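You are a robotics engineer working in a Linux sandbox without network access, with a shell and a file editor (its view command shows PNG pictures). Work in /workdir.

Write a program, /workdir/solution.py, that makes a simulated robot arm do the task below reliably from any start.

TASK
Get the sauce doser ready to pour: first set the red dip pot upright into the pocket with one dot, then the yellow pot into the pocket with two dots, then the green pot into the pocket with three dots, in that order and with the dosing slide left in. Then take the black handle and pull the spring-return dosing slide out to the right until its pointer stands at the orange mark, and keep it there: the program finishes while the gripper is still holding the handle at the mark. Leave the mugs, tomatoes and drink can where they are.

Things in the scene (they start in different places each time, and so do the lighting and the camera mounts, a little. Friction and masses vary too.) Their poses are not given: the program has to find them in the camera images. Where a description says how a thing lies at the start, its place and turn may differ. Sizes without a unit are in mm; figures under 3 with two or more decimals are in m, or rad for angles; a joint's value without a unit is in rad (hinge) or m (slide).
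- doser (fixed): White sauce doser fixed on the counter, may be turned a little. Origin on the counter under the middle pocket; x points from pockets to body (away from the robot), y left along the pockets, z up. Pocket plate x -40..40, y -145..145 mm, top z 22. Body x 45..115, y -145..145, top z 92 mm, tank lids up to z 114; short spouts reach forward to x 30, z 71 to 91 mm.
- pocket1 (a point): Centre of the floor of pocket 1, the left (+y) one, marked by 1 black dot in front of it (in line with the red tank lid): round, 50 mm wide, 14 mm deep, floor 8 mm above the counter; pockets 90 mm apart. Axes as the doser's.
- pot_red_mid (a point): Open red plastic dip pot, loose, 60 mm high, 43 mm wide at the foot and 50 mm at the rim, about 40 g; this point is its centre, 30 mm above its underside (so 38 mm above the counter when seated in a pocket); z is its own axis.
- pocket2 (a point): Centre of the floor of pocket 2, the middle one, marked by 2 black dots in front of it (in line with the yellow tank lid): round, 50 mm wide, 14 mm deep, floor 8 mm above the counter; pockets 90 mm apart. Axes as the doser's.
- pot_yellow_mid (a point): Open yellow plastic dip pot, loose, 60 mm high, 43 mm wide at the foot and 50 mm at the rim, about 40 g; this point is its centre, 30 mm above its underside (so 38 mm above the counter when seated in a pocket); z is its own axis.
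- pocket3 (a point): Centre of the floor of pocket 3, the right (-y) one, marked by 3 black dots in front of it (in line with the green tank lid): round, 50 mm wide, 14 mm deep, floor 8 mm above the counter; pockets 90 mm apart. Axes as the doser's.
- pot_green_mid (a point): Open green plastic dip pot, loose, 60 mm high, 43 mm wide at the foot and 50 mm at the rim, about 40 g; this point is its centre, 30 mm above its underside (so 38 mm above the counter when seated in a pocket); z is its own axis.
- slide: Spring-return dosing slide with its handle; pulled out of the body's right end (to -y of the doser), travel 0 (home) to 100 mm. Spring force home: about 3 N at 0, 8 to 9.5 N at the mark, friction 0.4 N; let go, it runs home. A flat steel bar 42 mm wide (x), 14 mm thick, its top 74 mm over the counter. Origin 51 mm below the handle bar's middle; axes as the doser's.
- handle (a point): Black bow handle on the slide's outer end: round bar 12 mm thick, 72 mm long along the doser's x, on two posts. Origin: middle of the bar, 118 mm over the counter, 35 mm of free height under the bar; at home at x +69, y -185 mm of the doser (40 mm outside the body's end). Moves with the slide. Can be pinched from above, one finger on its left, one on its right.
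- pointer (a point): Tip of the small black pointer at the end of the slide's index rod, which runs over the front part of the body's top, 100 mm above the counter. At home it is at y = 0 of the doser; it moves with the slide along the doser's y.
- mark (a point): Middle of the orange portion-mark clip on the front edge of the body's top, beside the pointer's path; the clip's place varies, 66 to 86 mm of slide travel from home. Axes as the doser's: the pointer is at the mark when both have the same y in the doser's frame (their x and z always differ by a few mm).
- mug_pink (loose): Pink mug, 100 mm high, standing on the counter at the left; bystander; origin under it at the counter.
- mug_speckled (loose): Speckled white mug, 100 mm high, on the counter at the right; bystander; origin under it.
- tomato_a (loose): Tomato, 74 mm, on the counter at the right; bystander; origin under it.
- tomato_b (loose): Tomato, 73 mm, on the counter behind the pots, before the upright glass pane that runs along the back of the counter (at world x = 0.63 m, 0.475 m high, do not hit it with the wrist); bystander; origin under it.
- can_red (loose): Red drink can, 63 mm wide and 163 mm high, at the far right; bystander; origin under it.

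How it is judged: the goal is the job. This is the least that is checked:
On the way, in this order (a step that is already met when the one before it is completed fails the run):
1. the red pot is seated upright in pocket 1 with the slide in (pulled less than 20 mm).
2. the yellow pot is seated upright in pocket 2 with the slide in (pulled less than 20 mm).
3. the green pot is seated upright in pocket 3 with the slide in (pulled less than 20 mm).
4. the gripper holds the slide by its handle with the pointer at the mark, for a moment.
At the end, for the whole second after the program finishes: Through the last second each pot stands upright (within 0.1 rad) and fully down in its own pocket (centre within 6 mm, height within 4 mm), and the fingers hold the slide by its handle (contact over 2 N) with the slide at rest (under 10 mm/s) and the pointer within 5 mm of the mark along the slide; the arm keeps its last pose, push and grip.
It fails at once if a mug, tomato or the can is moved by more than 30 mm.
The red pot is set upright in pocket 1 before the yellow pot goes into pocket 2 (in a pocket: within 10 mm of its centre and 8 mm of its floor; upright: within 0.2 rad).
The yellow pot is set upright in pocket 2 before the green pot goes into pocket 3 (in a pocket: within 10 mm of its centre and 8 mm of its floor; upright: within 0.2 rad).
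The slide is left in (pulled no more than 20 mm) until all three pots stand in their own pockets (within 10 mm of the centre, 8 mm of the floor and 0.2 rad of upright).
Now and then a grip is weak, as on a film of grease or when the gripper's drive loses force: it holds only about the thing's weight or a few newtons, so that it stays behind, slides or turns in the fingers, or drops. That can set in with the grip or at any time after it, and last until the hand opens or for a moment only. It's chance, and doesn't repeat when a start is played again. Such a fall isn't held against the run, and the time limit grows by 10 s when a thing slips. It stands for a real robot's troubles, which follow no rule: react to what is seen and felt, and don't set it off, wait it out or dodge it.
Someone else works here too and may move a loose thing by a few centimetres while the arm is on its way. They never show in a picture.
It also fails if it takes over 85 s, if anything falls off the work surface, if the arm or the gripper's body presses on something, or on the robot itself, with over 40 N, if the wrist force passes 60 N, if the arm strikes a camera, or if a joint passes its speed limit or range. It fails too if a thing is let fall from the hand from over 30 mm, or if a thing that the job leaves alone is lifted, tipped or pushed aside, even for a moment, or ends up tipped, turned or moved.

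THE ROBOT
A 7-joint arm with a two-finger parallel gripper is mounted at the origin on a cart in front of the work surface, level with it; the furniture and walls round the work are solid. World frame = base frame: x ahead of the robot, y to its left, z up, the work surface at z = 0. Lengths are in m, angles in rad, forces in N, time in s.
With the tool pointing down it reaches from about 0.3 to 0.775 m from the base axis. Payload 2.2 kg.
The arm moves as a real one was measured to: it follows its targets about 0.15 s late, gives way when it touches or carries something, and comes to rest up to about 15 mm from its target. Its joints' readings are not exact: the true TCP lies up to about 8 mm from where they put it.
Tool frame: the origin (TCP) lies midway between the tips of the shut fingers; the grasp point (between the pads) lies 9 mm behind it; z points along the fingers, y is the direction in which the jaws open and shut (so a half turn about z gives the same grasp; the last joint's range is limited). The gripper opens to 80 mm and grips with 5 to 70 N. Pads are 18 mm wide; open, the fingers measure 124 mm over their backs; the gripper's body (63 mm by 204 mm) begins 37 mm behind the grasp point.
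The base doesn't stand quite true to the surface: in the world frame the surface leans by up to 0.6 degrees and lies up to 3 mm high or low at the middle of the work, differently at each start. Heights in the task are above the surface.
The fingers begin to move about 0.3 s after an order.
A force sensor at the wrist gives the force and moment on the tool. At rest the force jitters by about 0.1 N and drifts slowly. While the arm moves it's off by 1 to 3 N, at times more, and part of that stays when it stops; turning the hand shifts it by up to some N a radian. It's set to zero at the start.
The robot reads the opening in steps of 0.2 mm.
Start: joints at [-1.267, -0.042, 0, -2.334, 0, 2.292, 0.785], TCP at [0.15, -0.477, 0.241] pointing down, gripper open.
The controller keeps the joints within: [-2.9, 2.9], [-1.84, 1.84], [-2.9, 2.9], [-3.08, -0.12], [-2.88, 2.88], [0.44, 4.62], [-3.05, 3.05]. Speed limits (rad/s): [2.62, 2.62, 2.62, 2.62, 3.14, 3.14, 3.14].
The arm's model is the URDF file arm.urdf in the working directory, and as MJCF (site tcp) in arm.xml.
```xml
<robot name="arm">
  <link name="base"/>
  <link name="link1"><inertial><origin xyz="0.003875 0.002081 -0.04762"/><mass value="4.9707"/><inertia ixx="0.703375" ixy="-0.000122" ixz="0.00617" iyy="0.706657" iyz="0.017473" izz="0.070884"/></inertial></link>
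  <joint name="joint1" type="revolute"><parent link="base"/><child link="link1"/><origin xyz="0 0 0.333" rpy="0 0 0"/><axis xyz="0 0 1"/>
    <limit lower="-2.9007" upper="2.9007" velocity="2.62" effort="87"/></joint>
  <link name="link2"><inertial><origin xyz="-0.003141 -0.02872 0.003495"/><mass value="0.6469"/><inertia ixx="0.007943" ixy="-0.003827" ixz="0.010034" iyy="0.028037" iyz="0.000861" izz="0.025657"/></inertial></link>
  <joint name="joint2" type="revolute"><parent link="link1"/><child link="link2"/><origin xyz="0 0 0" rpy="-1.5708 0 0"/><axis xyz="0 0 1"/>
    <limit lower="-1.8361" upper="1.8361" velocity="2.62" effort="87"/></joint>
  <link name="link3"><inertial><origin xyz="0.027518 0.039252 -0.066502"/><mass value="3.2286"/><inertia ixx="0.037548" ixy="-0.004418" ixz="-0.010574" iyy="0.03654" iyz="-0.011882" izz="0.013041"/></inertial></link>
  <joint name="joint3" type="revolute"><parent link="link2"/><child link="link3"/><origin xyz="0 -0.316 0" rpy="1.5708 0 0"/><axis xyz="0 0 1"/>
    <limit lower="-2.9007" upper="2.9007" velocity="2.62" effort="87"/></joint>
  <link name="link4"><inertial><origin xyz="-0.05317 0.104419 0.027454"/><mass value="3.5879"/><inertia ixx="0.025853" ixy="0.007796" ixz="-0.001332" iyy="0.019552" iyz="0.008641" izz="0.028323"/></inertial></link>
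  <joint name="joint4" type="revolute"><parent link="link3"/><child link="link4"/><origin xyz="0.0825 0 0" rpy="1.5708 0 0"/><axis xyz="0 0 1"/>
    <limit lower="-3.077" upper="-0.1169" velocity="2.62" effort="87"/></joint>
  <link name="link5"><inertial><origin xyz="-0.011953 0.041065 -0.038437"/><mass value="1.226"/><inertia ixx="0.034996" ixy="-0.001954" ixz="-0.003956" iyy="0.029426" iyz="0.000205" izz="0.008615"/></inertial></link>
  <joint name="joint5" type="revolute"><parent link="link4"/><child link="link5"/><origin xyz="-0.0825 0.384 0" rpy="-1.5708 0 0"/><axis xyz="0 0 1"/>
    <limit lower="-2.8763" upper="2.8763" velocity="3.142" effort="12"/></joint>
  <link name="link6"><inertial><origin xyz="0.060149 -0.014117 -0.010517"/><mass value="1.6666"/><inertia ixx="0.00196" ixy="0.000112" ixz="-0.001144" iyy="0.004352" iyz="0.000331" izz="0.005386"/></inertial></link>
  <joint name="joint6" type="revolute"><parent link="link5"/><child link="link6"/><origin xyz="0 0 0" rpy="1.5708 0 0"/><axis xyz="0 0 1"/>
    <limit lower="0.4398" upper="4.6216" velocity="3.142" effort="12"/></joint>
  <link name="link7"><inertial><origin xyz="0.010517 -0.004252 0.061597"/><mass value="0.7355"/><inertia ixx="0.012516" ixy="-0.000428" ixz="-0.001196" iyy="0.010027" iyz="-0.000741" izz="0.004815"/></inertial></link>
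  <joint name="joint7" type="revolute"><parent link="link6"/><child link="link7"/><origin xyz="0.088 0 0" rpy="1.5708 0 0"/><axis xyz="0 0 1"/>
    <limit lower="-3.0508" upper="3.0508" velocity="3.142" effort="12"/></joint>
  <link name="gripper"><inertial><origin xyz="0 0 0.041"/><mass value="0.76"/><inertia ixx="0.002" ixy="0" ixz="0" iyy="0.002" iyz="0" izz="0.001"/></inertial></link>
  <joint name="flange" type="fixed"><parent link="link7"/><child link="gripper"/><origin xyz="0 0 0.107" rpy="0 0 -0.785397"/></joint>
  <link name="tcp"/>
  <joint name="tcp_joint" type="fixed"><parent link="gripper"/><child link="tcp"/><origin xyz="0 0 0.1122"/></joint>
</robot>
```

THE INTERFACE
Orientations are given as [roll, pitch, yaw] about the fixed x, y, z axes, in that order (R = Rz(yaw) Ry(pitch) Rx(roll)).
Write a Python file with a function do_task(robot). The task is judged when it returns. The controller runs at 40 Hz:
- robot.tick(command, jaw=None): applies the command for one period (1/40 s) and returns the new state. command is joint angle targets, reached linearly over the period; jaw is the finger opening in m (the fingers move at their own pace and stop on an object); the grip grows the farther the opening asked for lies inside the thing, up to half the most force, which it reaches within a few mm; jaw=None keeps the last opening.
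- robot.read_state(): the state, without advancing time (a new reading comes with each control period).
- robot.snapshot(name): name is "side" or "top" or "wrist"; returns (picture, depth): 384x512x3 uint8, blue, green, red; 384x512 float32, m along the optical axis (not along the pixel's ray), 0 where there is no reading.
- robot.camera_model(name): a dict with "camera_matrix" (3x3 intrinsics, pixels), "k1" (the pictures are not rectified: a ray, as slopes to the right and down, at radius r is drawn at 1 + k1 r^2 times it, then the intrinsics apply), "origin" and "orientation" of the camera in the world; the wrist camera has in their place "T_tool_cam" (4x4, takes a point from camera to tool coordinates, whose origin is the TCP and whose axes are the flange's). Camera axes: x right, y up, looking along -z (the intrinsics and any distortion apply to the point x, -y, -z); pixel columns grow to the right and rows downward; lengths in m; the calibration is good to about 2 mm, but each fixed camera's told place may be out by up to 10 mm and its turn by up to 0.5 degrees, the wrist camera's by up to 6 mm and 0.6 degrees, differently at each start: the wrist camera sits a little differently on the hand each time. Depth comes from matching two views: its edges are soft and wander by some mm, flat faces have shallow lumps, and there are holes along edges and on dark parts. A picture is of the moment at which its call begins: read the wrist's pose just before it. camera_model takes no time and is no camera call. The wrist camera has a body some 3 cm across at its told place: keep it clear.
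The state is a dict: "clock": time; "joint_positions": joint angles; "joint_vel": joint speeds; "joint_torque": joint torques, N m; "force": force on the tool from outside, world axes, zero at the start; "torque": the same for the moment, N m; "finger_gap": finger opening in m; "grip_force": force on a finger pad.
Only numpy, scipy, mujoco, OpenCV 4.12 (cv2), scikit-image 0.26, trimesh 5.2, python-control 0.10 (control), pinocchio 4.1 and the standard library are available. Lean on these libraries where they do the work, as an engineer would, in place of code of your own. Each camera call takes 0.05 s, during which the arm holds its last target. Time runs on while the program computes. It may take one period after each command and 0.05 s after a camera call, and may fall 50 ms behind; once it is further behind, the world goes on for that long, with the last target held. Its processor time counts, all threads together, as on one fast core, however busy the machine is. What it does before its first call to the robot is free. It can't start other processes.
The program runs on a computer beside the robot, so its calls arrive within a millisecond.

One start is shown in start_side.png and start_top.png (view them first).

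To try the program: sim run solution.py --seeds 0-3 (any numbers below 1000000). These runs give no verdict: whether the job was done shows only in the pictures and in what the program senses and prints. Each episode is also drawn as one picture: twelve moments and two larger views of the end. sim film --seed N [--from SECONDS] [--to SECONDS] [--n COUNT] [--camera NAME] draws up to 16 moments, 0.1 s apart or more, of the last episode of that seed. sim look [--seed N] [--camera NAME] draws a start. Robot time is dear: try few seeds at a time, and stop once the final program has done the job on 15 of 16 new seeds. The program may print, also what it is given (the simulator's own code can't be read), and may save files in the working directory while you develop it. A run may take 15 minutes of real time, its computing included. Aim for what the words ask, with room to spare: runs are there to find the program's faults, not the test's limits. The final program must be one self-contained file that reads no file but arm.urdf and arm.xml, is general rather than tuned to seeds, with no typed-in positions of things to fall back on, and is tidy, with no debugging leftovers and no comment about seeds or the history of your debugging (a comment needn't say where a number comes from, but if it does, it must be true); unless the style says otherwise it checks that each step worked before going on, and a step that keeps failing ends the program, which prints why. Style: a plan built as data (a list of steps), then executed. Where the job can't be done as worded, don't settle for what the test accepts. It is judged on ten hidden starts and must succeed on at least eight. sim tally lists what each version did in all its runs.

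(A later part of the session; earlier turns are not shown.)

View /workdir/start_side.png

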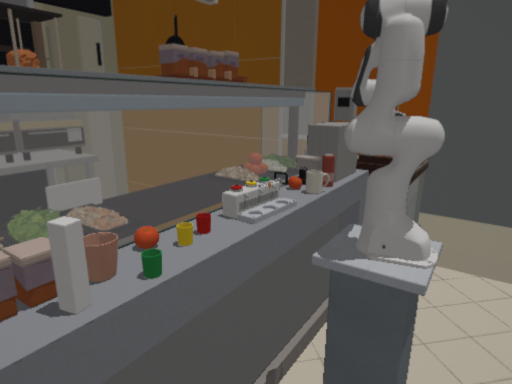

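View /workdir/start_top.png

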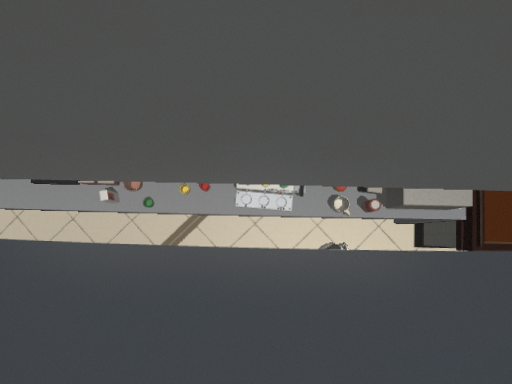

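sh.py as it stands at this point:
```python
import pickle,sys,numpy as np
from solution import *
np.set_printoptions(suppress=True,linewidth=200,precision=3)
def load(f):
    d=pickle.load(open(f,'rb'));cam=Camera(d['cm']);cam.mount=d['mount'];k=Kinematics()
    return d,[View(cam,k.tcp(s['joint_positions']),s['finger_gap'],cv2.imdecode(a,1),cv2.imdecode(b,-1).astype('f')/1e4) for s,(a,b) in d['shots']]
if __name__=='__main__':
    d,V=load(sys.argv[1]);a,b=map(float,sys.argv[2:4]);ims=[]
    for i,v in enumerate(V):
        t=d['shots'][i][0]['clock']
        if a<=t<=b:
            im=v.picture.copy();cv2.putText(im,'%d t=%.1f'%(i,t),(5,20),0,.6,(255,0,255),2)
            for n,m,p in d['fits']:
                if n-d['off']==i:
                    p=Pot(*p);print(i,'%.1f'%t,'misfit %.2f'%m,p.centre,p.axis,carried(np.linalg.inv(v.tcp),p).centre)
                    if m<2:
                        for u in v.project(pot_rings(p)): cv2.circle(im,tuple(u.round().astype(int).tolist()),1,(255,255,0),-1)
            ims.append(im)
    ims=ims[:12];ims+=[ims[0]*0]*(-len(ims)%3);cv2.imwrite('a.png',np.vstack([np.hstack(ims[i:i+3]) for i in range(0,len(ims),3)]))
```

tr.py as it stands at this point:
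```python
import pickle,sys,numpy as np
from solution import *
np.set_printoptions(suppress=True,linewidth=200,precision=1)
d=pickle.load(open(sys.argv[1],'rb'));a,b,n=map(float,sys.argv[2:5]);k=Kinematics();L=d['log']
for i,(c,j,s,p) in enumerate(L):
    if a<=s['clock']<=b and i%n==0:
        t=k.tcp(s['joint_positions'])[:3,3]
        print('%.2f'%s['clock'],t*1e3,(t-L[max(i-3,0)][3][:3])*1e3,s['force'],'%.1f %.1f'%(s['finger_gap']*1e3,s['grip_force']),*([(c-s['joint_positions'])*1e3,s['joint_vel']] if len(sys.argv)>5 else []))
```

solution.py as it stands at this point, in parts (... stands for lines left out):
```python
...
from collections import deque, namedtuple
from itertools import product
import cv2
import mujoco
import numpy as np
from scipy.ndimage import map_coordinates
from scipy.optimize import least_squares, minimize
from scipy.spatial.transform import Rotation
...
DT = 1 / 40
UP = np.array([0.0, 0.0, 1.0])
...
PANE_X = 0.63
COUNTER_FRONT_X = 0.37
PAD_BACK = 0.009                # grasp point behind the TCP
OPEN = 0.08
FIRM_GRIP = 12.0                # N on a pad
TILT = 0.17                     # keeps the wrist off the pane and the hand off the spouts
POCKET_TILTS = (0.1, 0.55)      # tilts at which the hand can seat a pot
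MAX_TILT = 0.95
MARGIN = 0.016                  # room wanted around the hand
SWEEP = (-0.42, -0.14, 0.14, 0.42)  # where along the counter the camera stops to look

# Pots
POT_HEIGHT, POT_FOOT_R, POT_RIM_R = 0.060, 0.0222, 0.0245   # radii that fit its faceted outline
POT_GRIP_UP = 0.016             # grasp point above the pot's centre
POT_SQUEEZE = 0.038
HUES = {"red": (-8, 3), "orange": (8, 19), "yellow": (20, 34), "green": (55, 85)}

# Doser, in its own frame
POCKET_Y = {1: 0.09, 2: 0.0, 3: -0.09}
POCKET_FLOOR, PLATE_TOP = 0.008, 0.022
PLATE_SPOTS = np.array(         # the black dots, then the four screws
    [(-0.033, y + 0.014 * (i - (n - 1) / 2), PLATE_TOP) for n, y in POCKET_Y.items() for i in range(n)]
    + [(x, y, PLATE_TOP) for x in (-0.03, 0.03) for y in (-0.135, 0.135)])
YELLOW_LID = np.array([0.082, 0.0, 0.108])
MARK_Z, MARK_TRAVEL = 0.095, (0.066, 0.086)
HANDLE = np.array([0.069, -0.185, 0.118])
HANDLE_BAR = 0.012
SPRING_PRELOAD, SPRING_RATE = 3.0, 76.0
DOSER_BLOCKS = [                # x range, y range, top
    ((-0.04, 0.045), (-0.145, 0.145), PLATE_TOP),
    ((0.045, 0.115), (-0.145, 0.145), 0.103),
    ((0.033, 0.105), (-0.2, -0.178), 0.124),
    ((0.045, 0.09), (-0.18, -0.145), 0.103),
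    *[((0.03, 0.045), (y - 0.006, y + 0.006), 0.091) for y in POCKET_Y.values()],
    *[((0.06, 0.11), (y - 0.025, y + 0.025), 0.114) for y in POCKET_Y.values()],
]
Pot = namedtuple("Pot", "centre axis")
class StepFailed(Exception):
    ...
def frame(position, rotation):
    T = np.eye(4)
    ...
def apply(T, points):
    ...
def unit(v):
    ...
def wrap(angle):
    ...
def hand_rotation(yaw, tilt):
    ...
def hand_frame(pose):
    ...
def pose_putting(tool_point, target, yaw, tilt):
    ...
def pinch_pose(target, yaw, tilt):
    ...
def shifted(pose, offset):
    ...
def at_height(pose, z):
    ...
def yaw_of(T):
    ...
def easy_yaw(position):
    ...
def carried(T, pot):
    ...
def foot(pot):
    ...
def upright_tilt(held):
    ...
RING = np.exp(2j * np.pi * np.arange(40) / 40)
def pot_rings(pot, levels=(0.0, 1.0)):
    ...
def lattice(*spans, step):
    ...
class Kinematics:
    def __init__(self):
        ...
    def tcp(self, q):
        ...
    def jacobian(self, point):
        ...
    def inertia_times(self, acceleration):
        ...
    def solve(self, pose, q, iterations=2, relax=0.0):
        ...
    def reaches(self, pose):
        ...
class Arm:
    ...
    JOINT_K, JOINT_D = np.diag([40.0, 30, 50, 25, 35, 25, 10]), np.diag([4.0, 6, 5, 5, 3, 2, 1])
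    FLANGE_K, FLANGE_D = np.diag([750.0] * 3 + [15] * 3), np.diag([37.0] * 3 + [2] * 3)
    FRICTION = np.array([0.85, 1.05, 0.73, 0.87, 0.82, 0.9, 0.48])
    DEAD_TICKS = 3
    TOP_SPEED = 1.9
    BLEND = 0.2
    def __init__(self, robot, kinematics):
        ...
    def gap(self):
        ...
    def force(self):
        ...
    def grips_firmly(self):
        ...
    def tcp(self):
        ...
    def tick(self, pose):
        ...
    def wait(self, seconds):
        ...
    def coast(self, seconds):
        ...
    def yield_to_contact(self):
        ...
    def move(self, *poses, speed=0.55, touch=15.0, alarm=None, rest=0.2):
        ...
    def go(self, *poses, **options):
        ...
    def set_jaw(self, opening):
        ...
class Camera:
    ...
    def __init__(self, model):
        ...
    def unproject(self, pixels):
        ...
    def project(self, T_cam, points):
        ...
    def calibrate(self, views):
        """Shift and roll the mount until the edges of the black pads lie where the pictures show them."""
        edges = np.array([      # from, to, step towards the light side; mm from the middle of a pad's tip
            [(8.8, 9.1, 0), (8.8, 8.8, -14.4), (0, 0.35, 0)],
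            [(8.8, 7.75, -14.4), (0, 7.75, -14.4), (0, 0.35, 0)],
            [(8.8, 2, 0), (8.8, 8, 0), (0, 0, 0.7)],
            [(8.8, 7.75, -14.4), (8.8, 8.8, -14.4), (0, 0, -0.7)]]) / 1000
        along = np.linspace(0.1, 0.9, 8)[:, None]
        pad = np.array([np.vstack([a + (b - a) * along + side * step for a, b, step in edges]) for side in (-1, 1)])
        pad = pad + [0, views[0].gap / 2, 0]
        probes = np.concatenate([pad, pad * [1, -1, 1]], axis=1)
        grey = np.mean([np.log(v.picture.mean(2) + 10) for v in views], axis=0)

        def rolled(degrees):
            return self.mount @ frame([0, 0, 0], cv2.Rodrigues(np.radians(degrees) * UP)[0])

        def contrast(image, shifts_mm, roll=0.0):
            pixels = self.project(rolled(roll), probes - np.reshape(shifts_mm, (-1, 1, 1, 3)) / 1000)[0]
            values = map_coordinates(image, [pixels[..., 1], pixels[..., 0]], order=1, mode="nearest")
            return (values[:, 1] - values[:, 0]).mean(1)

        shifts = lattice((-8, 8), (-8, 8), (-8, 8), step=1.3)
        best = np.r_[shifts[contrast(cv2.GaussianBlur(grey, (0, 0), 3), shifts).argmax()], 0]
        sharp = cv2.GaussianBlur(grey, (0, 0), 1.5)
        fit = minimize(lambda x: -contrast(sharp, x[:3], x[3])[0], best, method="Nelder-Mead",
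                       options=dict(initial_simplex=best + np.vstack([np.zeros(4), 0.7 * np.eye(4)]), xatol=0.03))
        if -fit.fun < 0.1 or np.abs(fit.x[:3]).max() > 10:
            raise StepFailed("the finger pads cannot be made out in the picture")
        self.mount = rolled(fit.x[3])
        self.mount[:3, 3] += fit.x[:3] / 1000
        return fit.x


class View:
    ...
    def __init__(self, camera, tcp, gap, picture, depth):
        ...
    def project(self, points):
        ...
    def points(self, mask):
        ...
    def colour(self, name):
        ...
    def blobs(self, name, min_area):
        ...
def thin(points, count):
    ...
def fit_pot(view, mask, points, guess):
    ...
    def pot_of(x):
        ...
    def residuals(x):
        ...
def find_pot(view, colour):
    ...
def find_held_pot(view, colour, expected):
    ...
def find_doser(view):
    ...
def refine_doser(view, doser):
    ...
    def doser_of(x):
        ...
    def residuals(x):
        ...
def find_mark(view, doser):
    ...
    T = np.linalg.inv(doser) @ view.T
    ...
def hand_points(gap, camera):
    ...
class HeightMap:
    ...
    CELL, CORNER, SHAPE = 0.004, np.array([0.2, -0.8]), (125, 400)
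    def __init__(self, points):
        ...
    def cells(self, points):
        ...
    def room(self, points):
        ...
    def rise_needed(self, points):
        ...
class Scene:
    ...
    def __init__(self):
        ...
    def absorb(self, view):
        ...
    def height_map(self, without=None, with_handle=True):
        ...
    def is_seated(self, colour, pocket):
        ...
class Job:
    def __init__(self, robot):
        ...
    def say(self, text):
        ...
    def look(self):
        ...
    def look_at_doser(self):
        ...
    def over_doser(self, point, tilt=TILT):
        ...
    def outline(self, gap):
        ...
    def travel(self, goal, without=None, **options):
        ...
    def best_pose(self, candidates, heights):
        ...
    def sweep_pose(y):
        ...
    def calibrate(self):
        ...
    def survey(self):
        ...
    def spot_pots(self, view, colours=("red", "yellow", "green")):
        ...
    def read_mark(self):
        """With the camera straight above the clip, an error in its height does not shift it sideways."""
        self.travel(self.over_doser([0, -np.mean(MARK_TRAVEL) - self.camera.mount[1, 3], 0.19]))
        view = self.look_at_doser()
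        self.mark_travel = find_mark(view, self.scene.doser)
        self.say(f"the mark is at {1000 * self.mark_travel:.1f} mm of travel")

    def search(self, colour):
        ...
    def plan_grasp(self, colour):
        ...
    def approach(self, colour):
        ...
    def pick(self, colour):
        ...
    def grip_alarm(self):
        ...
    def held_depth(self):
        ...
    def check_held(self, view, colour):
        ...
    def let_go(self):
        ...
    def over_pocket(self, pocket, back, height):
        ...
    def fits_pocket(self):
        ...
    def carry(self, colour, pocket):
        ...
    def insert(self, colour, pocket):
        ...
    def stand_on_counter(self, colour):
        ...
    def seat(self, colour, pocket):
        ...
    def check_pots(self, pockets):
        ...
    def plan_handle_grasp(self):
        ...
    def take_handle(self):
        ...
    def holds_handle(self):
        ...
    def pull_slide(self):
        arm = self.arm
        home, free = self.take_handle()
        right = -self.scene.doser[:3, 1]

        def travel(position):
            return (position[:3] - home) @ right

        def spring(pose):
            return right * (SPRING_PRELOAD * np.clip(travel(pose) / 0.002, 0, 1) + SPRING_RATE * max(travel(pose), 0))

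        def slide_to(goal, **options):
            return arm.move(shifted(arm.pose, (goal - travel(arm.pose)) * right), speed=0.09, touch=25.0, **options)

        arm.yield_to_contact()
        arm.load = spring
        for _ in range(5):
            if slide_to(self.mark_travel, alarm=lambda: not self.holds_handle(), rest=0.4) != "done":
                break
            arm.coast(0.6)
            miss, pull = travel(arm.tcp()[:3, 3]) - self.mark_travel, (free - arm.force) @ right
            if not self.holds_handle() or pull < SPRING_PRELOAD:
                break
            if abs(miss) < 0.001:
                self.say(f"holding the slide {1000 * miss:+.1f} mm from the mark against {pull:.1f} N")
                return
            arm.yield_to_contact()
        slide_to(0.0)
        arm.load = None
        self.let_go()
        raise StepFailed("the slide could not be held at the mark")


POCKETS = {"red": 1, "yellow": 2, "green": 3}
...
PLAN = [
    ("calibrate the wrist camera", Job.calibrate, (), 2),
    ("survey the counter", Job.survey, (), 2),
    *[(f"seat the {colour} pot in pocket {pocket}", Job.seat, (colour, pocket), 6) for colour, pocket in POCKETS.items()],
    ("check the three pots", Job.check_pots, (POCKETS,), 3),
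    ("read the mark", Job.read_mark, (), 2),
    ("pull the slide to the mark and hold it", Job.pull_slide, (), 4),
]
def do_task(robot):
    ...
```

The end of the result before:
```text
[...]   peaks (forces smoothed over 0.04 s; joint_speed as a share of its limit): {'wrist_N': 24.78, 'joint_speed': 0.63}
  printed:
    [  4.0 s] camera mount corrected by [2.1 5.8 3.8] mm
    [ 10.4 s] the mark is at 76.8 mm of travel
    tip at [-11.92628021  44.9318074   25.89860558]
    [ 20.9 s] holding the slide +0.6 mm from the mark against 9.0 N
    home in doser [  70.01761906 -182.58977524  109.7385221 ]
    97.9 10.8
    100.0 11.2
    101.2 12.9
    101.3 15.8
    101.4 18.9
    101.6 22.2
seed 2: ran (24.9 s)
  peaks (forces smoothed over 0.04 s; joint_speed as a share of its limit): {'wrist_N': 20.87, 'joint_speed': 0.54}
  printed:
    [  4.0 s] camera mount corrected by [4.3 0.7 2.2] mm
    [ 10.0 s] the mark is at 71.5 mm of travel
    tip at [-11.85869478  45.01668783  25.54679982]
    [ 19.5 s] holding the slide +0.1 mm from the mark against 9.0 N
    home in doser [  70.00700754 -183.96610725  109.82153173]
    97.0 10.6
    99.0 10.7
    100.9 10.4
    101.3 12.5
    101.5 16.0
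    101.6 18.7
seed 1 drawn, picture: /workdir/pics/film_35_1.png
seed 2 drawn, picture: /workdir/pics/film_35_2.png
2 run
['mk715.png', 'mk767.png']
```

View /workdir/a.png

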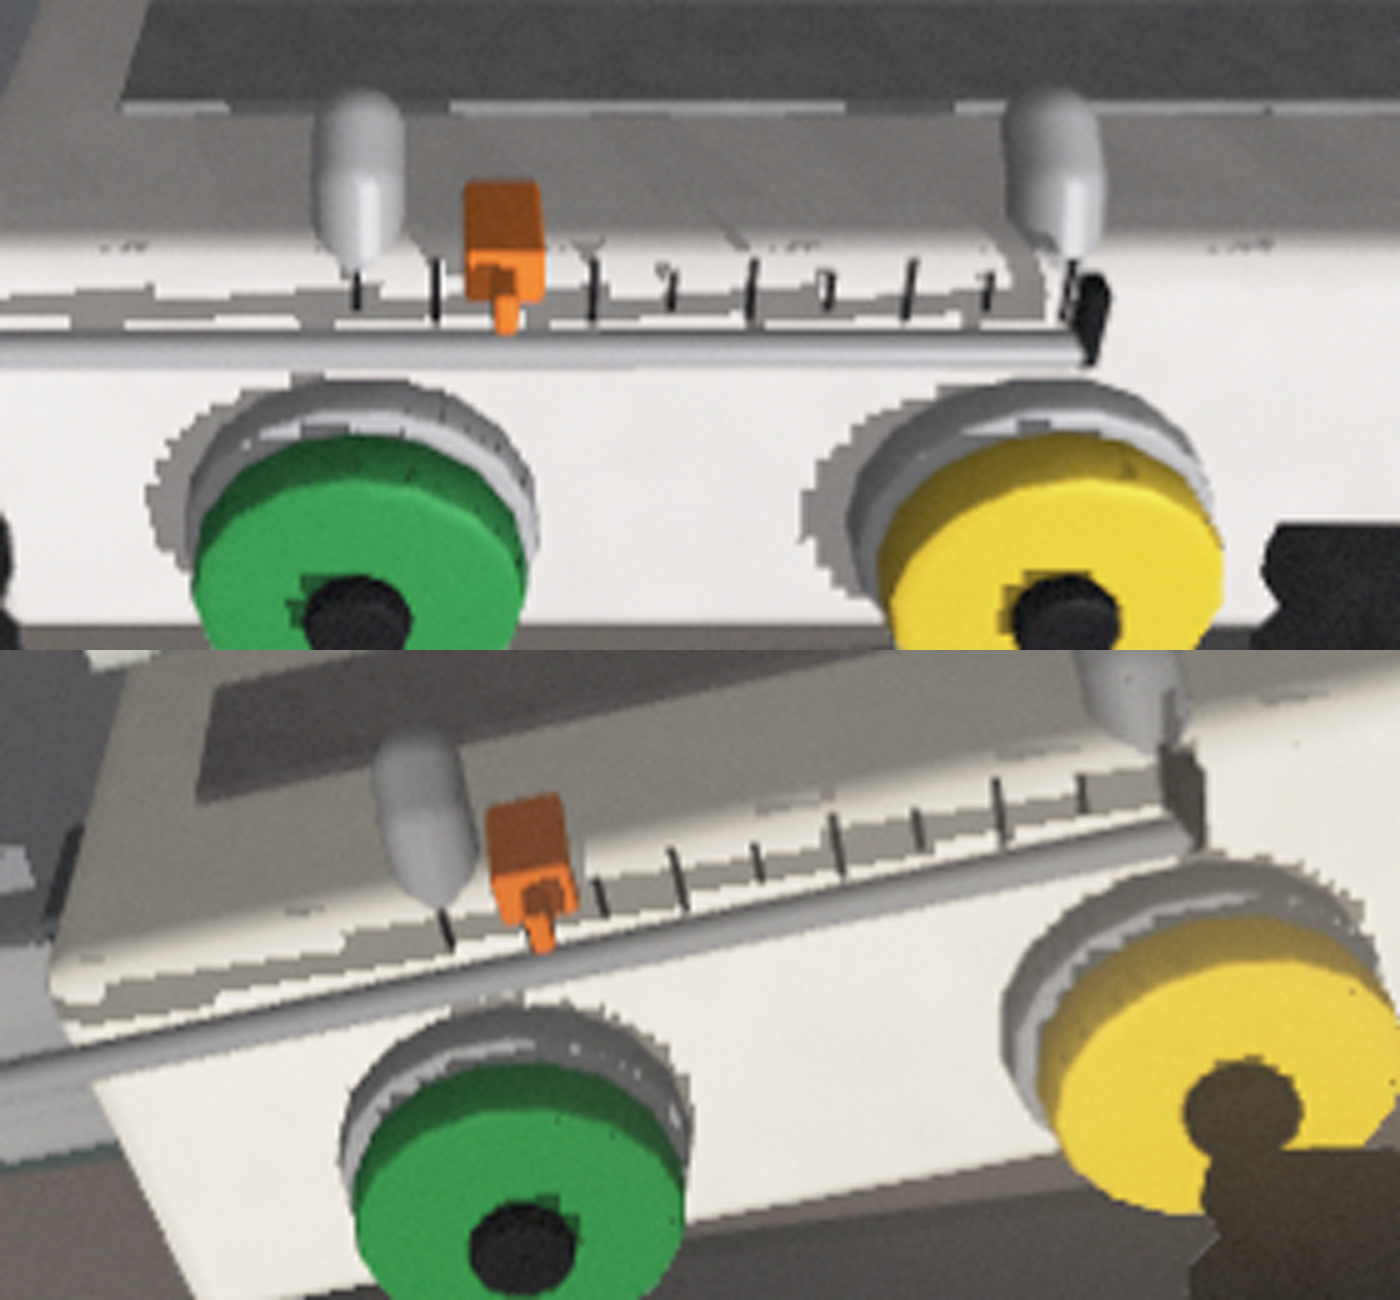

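```bash
cd /workdir; rm mk*.png h[0-9]*.png; python3 - <<'E'
s=open('solution.py').read()
a=s.index("            [(8.8, 9.1, 0)");b=s.index("        along = np.lin")
s=s[:a]+'''            [(8.8, 9.1, -3), (8.8, 8.8, -17.4), (0, 0.35, 0)],
            [(8.8, 7.75, -17.4), (0, 7.75, -17.4), (0, 0.35, 0)],
            [(8.8, 2, -3), (8.8, 8, -3), (0, 0, 0.7)],
            [(8.8, 7.75, -17.4), (8.8, 8.8, -17.4), (0, 0, -0.7)]]) / 1000
'''+s[b:]
s=s.replace("POT_GRIP_UP = 0.016","POT_GRIP_UP = 0.015")
s=s.replace("HANDLE_BAR = 0.012\n","HANDLE_BAR = 0.012\nGRIP_GIVE = 0.001               # by which the slide trails the TCP under the spring's pull\n")
s=s.replace("        right = -self.scene.doser[:3, 1]\n","        right, goal = -self.scene.doser[:3, 1], self.mark_travel + GRIP_GIVE\n")
s=s.replace("def slide_to(goal, **options):\n            return arm.move(shifted(arm.pose, (goal - travel","def slide_to(place, **options):\n            return arm.move(shifted(arm.pose, (place - travel").replace("slide_to(self.mark_travel,","slide_to(goal,").replace("[:3, 3]) - self.mark_travel, (free","[:3, 3]) - goal, (free")
s=s.replace('''        self.travel(self.over_doser([0, -np.mean(MARK_TRAVEL) - self.camera.mount[1, 3], 0.19]))
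''','''        eye = self.over_doser([-0.08, -np.mean(MARK_TRAVEL), 0.265])
        self.travel(pose_putting(self.camera.mount[:3, 3], eye[:3], eye[3], TILT))
''').replace("With the camera straight above the clip,","With the camera in line with the clip,")
open('solution.py','w').write(s)
E
cat > topple.txt <<'E'

def _topple(j):
    j.pick('red');a=j.arm
    h=j.scene.height_map(without='red');rng=np.random.default_rng(int(j.scene.doser[1,3]*1e3)%97+SALT)
    t=-.85;fl=j.scene.doser[2,3]
    c=[(rng.random(),pose_putting(j.held.centre,np.array([x,y,fl+.042]),yaw,t),.064) for x in(.46,.5,.54) for y in np.arange(.1,.45,.04) for yaw in np.arange(-9,3)*.5]
    c=[e for e in c if h.room(apply(hand_frame(e[1]),j.held.centre+j.held.axis*.03)+lattice((-.04,.04),(-.04,.04),(-.045,-.045),step=.01))>0]
    g,_=j.best_pose(c,h);j.travel(shifted(g,.02*UP),without='red');a.move(g,speed=.05,touch=3);j.let_go();j.scene.pots.pop('red');j.say('TOPPLED %s'%g.round(2))
PLAN[2:]=[('topple',_topple,(),3),PLAN[2]]
E
echo 'cat solution.py wrap.txt topple.txt > dev2.py; printf "TMAX=84\nSALT=${2:-0}\n" >> dev2.py; sim run dev2.py --seeds $1' > dev2.sh; sh dev2.sh 4-7
```

```text
seed 4: ran (11.36 s, 0.28 s of it while the program computed)
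  peaks (forces smoothed over 0.04 s; joint_speed as a share of its limit): {'wrist_N': 3.59, 'joint_speed': 0.54}
  printed:
    [  4.0 s] camera mount corrected by [-1.   1.9 -5.1] mm
    [  4.0 s] calibrate the wrist camera: done
    [  7.8 s] survey the counter: done
    [  9.9 s] topple: there is no room for the hand
    [  9.9 s] topple: there is no room for the hand
    [  9.9 s] topple: there is no room for the hand
    [  9.9 s] giving up: could not topple in 3 tries
    data/r_21601582.pkl
seed 5: ran (11.57 s, 0.09 s of it while the program computed)
  peaks (forces smoothed over 0.04 s; joint_speed as a share of its limit): {'wrist_N': 3.24, 'joint_speed': 0.54}
  printed:
    [  4.0 s] camera mount corrected by [-4.   0.1 -3.1] mm
    [  4.0 s] calibrate the wrist camera: done
    [  7.8 s] survey the counter: done
    [ 10.1 s] topple: there is no room for the hand
    [ 10.1 s] topple: there is no room for the hand
    [ 10.1 s] topple: there is no room for the hand
    [ 10.1 s] giving up: could not topple in 3 tries
    data/r_21600881.pkl
seed 6: ran (25.34 s, 0.09 s of it while the program computed)
  peaks (forces smoothed over 0.04 s; joint_speed as a share of its limit): {'wrist_N': 30.29, 'joint_speed': 0.89}
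  printed:
    [  4.0 s] camera mount corrected by [-0.3 -0.1  4. ] mm
    [  4.0 s] calibrate the wrist camera: done
    [  7.8 s] survey the counter: done
    [ 14.3 s] topple: the hand met something on its way
    [ 15.9 s] topple: the hand met something on its way
    [ 23.9 s] topple: the grip on the red pot is poor
    [ 23.9 s] giving up: could not topple in 3 tries
    data/r_21629560.pkl
seed 7: stopped at 29.08 s: the arm or the gripper's body pressed on something with over 40 N (arm wrist1 on display_case_2_c1) (29.08 s, 0.8 s of it while the program computed)
  peaks (forces smoothed over 0.04 s; joint_speed as a share of its limit): {'wrist_N': 17.96, 'joint_speed': 0.8}
  printed:
    [  4.0 s] camera mount corrected by [-0.3  3.6  1.1] mm
    [  4.0 s] calibrate the wrist camera: done
    [  7.8 s] survey the counter: done
    [ 16.9 s] TOPPLED [ 0.46  0.14  0.04 -3.   -0.85]
    [ 16.9 s] topple: done
    [ 24.0 s] seat the red pot in pocket 1: the fingers met something on the way down to the red pot
seed 4 drawn, picture: /workdir/pics/film_39_4.png
seed 5 drawn, picture: /workdir/pics/film_39_5.png
seed 6 drawn, picture: /workdir/pics/film_39_6.png
seed 7 drawn, picture: /workdir/pics/film_39_7.png
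4 run
```

```bash
cd /workdir; cat > hm.py <<'E'
from sh import *
rows=[]
for f in sys.argv[1:]:
    d,V=load(f);sc=Scene();sc.doser=d['doser'];sc.cloud=d['cloud'].astype(float)
    for v in V[2:]:
        for c in POCKETS:
            p=find_pot(v,c)
            if p: sc.pots[c]=p
    print(sc.pots)
    h=sc.height_map();im=cv2.resize(cv2.applyColorMap(np.clip(h.grown[0][::-1,::-1]*1500,0,255).astype('u1'),2),(1536,480),interpolation=0)
    rows+=[im[50:330],np.hstack([v.picture for v in V[-3:]])]
cv2.imwrite('a.png',np.vstack(rows))
E
python3 hm.py data/r_21601582.pkl data/r_21600881.pkl; python3 tr.py data/r_21629560.pkl 11.8 15 4 1
```

View /workdir/a.png

View /workdir/pics/film_39_7.png

```text
{'red': Pot(centre=array([0.461, 0.313, 0.034]), axis=array([-0.048,  0.014,  0.999])), 'yellow': Pot(centre=array([0.53 , 0.259, 0.035]), axis=array([-0.081,  0.034,  0.996])), 'green': Pot(centre=array([0.47 , 0.406, 0.032]), axis=array([-0.053, -0.03 ,  0.998]))}
{'red': Pot(centre=array([0.524, 0.192, 0.033]), axis=array([-0.046, -0.003,  0.999])), 'yellow': Pot(centre=array([0.433, 0.3  , 0.038]), axis=array([-0.048,  0.042,  0.998])), 'green': Pot(centre=array([0.473, 0.38 , 0.038]), axis=array([-0.071,  0.01 ,  0.997]))}
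11.88 [437.2 260.5  57.8] [-0.8 -0.4 -0.4] [-0.  -1.1 -0.5] 47.7 35.0 [-15.   -8.2  20.2  12.1  18.  -35.2  17.9] [-0.  0. -0.  0. -0. -0. -0.]
11.97 [437.7 260.9  58.2] [-0.3 -0.2 -0. ] [-0.2 -1.5 -0.3] 47.7 35.0 [-20.2   0.4  30.4  23.1  36.7 -51.8  27.8] [-0.   0.   0.   0.   0.1 -0.   0. ]
12.07 [438.1 261.6  58.5] [-0.  -0.2  0.3] [-0.4 -1.5 -0.1] 47.7 35.0 [-26.1   5.   41.4  33.9  59.6 -72.3  41.5] [-0.   0.   0.1  0.1  0.2 -0.2  0.1]
12.18 [438.  263.1  58.6] [-0.4 -0.2  0.3] [ 0.1 -1.2 -0.4] 47.7 35.0 [-31.4  11.1  49.7  47.1  85.4 -90.8  57.8] [-0.1  0.   0.1  0.1  0.3 -0.3  0.1]
12.28 [438.4 265.7  58.7] [-0.4 -0.1  0.3] [ 0.  -2.2 -0.2] 47.7 35.0 [ -37.2   18.2   55.9   60.1  110.9 -108.1   76.4] [-0.1  0.1  0.2  0.2  0.5 -0.4  0.2]
12.38 [439.1 269.2  58.9] [-0.3 -0.1  0.3] [ 0.4 -1.4 -0.1] 47.7 35.0 [ -42.8   25.5   59.7   71.3  134.3 -118.    97.4] [-0.1  0.1  0.2  0.3  0.7 -0.5  0.3]
12.47 [440.  273.7  59.1] [-0.1 -0.1  0.4] [ 0.  -0.8 -0.5] 47.7 35.0 [ -49.2   31.4   61.3   77.8  155.  -118.5  118.2] [-0.1  0.1  0.2  0.3  0.8 -0.5  0.4]
12.57 [440.9 279.2  59.4] [-0.1 -0.   0.3] [-0.3 -1.5 -0.4] 47.7 35.0 [ -57.4   33.6   63.1   75.4  174.1 -105.8  136.7] [-0.2  0.1  0.2  0.3  0.9 -0.5  0.5]
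12.68 [442.1 285.8  59.7] [0.1 0.1 0.3] [-1.1 -1.4  0.1] 47.7 35.0 [-67.1  30.7  67.6  61.9 192.8 -78.1 149.5] [-0.2  0.2  0.3  0.3  1.  -0.4  0.6]
12.78 [443.5 293.1  60. ] [0.2 0.2 0.2] [-0.5 -1.8 -0.1] 47.7 35.0 [-77.5  23.9  76.8  38.7 213.5 -36.3 154.1] [-0.3  0.1  0.3  0.2  1.1 -0.2  0.6]
12.88 [444.8 300.9  60.2] [0.3 0.2 0.1] [-2.5 -0.7 -0.4] 47.7 35.0 [-87.4  19.2  95.    0.6 238.2  63.7 145.4] [-0.3  0.1  0.3  0.1  1.2  0.   0.6]
12.97 [446.1 309.1  60.7] [0.3 0.1 0.1] [-0.5 -1.4 -0.8] 47.7 35.0 [-102.3    9.   124.4  -37.2  268.7  133.3  119.5] [-0.4  0.1  0.5 -0.   1.4  0.4  0.5]
13.07 [448.  317.8  61.2] [0.8 0.2 0.2] [ 1.7 -1.6 -1.2] 47.7 35.0 [-127.4   22.8  169.4  -40.7  306.   183.6   70.8] [-0.5  0.1  0.6 -0.2  1.6  0.7  0.3]
13.18 [449.2 326.3  61.3] [ 0.6  0.2 -0. ] [ 0.5 -0.5 -1.3] 47.7 35.0 [-163.8   59.6  221.2  -12.8  339.   213.3  -49.7] [-0.6  0.2  0.9 -0.2  1.9  1.   0. ]
13.28 [450.  334.4  61.5] [-0.1 -0.1 -0.3] [-0.8 -2.5 -1.9] 47.7 35.0 [-217.5  139.5  278.5   52.   337.2  230.1 -161.8] [-0.8  0.3  1.2 -0.1  1.9  1.2 -0.4]
13.38 [450.5 341.2  61.3] [-0.8 -1.4 -0.9] [-1.  -1.5 -0.7] 47.7 35.0 [-320.2  340.2  382.6  136.6  278.6  320.5 -309.3] [-1.1  0.6  1.5  0.1  1.9  1.3 -1. ]
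13.47 [450.7 346.7  58.2] [-1.9 -3.4 -4.4] [-6.8 -0.5 -2.9] 47.6 8.3 [-226.8  378.6  290.    32.4 -112.5  369.5  -49.3] [-1.5  1.4  1.9  0.3  1.   1.9 -1.5]
13.57 [446.1 348.3  44.9] [ -7.5  -8.4 -18. ] [-0.1 -1.  -1.1] 47.2 35.0 [-159.9  342.9  214.3  -18.7 -231.4  352.1  174.6] [-0.9  1.7  1.2 -0.2 -0.7  1.6  0.2]
13.68 [441.1 354.1  42. ] [-13.5  -8.5 -21.2] [-0.6 -2.7  5.4] 47.1 34.8 [-186.6  400.7  171.4  -94.4 -359.4  433.5  227.5] [-0.7  1.5  1.  -0.2 -1.3  1.8  1.1]
13.78 [438.9 351.4  42.6] [-4.1  2.3  1.4] [-0.7  0.4  6.8] 47.1 34.9 [-114.3  261.7  102.6    0.9 -158.1  216.7   12.2] [-0.7  1.6  0.5 -0.6 -1.7  2.2  1.2]
13.88 [437.4 347.3  43. ] [-5.7 -1.8  1.9] [-4.  -1.3  0.9] 47.1 34.9 [-47.2 -23.8  52.6 -17.7  41.1  -1.6  52.4] [-0.5  1.1  0.4  0.  -0.7  0.9 -0.1]
13.97 [445.  343.4  44.5] [ 3.1 -5.7 -1.1] [ 0.2 -0.9 -3.3] 47.1 34.9 [  -7.2 -105.3   33.7  -49.8   73.2  -54.    64.5] [-0.3  0.2  0.3 -0.   0.2 -0.1 -0. ]
14.07 [444.3 343.6  54.4] [ 5.3 -5.5 -3.1] [-0.5 -1.3 -0.7] 47.1 34.9 [ 24.5 -12.9  10.   -8.4  23.1  36.6  36.2] [-0.1 -0.2  0.3 -0.2  0.3 -0.  -0. ]
14.18 [439.6 347.8  61.1] [ 1.6 -1.3 -0. ] [-0.9 -0.2  1.2] 47.1 34.9 [ 45.  -65.4 -23.3   9.3  24.   14.4  59.3] [ 0.1  0.   0.  -0.   0.   0.1  0.1]
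14.28 [437.3 349.8  60.2] [-0.7  0.7 -0.9] [-2.   0.5 -1.2] 47.1 34.9 [-12.6 -54.2   2.2 -13.1  30.3 -46.5  -3.8] [ 0.1 -0.1 -0.1  0.  -0.  -0.   0.1]
14.38 [438.7 349.3  60.6] [ 0.7  0.2 -0.5] [-1.  -0.9 -0.5] 47.1 34.9 [ -13.7 -122.6   12.7  -38.    62.4  -70.2   20.2] [-0. -0.  0.  0.  0.  0.  0.]
14.47 [440.3 347.5  62.9] [ 2.3 -1.6 -1.8] [-0.5 -0.9 -3. ] 47.1 34.9 [  -2.8 -269.7   24.2  -74.1  121.2 -124.   112.8] [-0.1 -0.2  0.1 -0.   0.2 -0.1  0. ]
14.57 [441.  347.5  77.8] [ 2.9 -1.6 -2.6] [-0.6 -0.9 -2.7] 47.1 34.9 [ -20.1 -242.3   38.5  -63.3  129.  -130.9   93.4] [-0.1 -0.7  0.4 -0.1  0.6 -0.3  0.1]
14.68 [441.3 348.9 102.9] [ 3.3 -0.2  1.2] [-0.2 -1.5  1.3] 51.2 0.0 [-32.5 -71.   32.  -20.3  88.4 -75.6 -30.5] [-0.1 -0.8  0.4 -0.1  0.6 -0.4  0.2]
14.78 [440.3 348.9 119.2] [ 2.2 -0.1  3.3] [-1.2 -0.5  2.3] 60.4 0.0 [ -8.9 -51.9  -4.7   8.5  67.3 -79.5 -60.3] [-0.1 -0.4  0.1 -0.1  0.4 -0.3 -0. ]
14.88 [438.7 347.9 119.7] [ 0.6 -0.5  1.4] [-1.2 -0.4 -0.5] 70.2 0.0 [   1.2 -165.6  -24.1   11.9  125.6 -159.5  -87.4] [-0.  -0.1 -0.   0.   0.3 -0.3 -0.3]
14.97 [438.1 347.2 118.2] [ 0.1  0.1 -0.2] [-1.9 -0.1 -0.3] 78.4 0.0 [  41.1 -303.2  -65.2   30.3  228.1 -255.4 -141.1] [-0.  -0.4 -0.1  0.1  0.6 -0.7 -0.7]
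```

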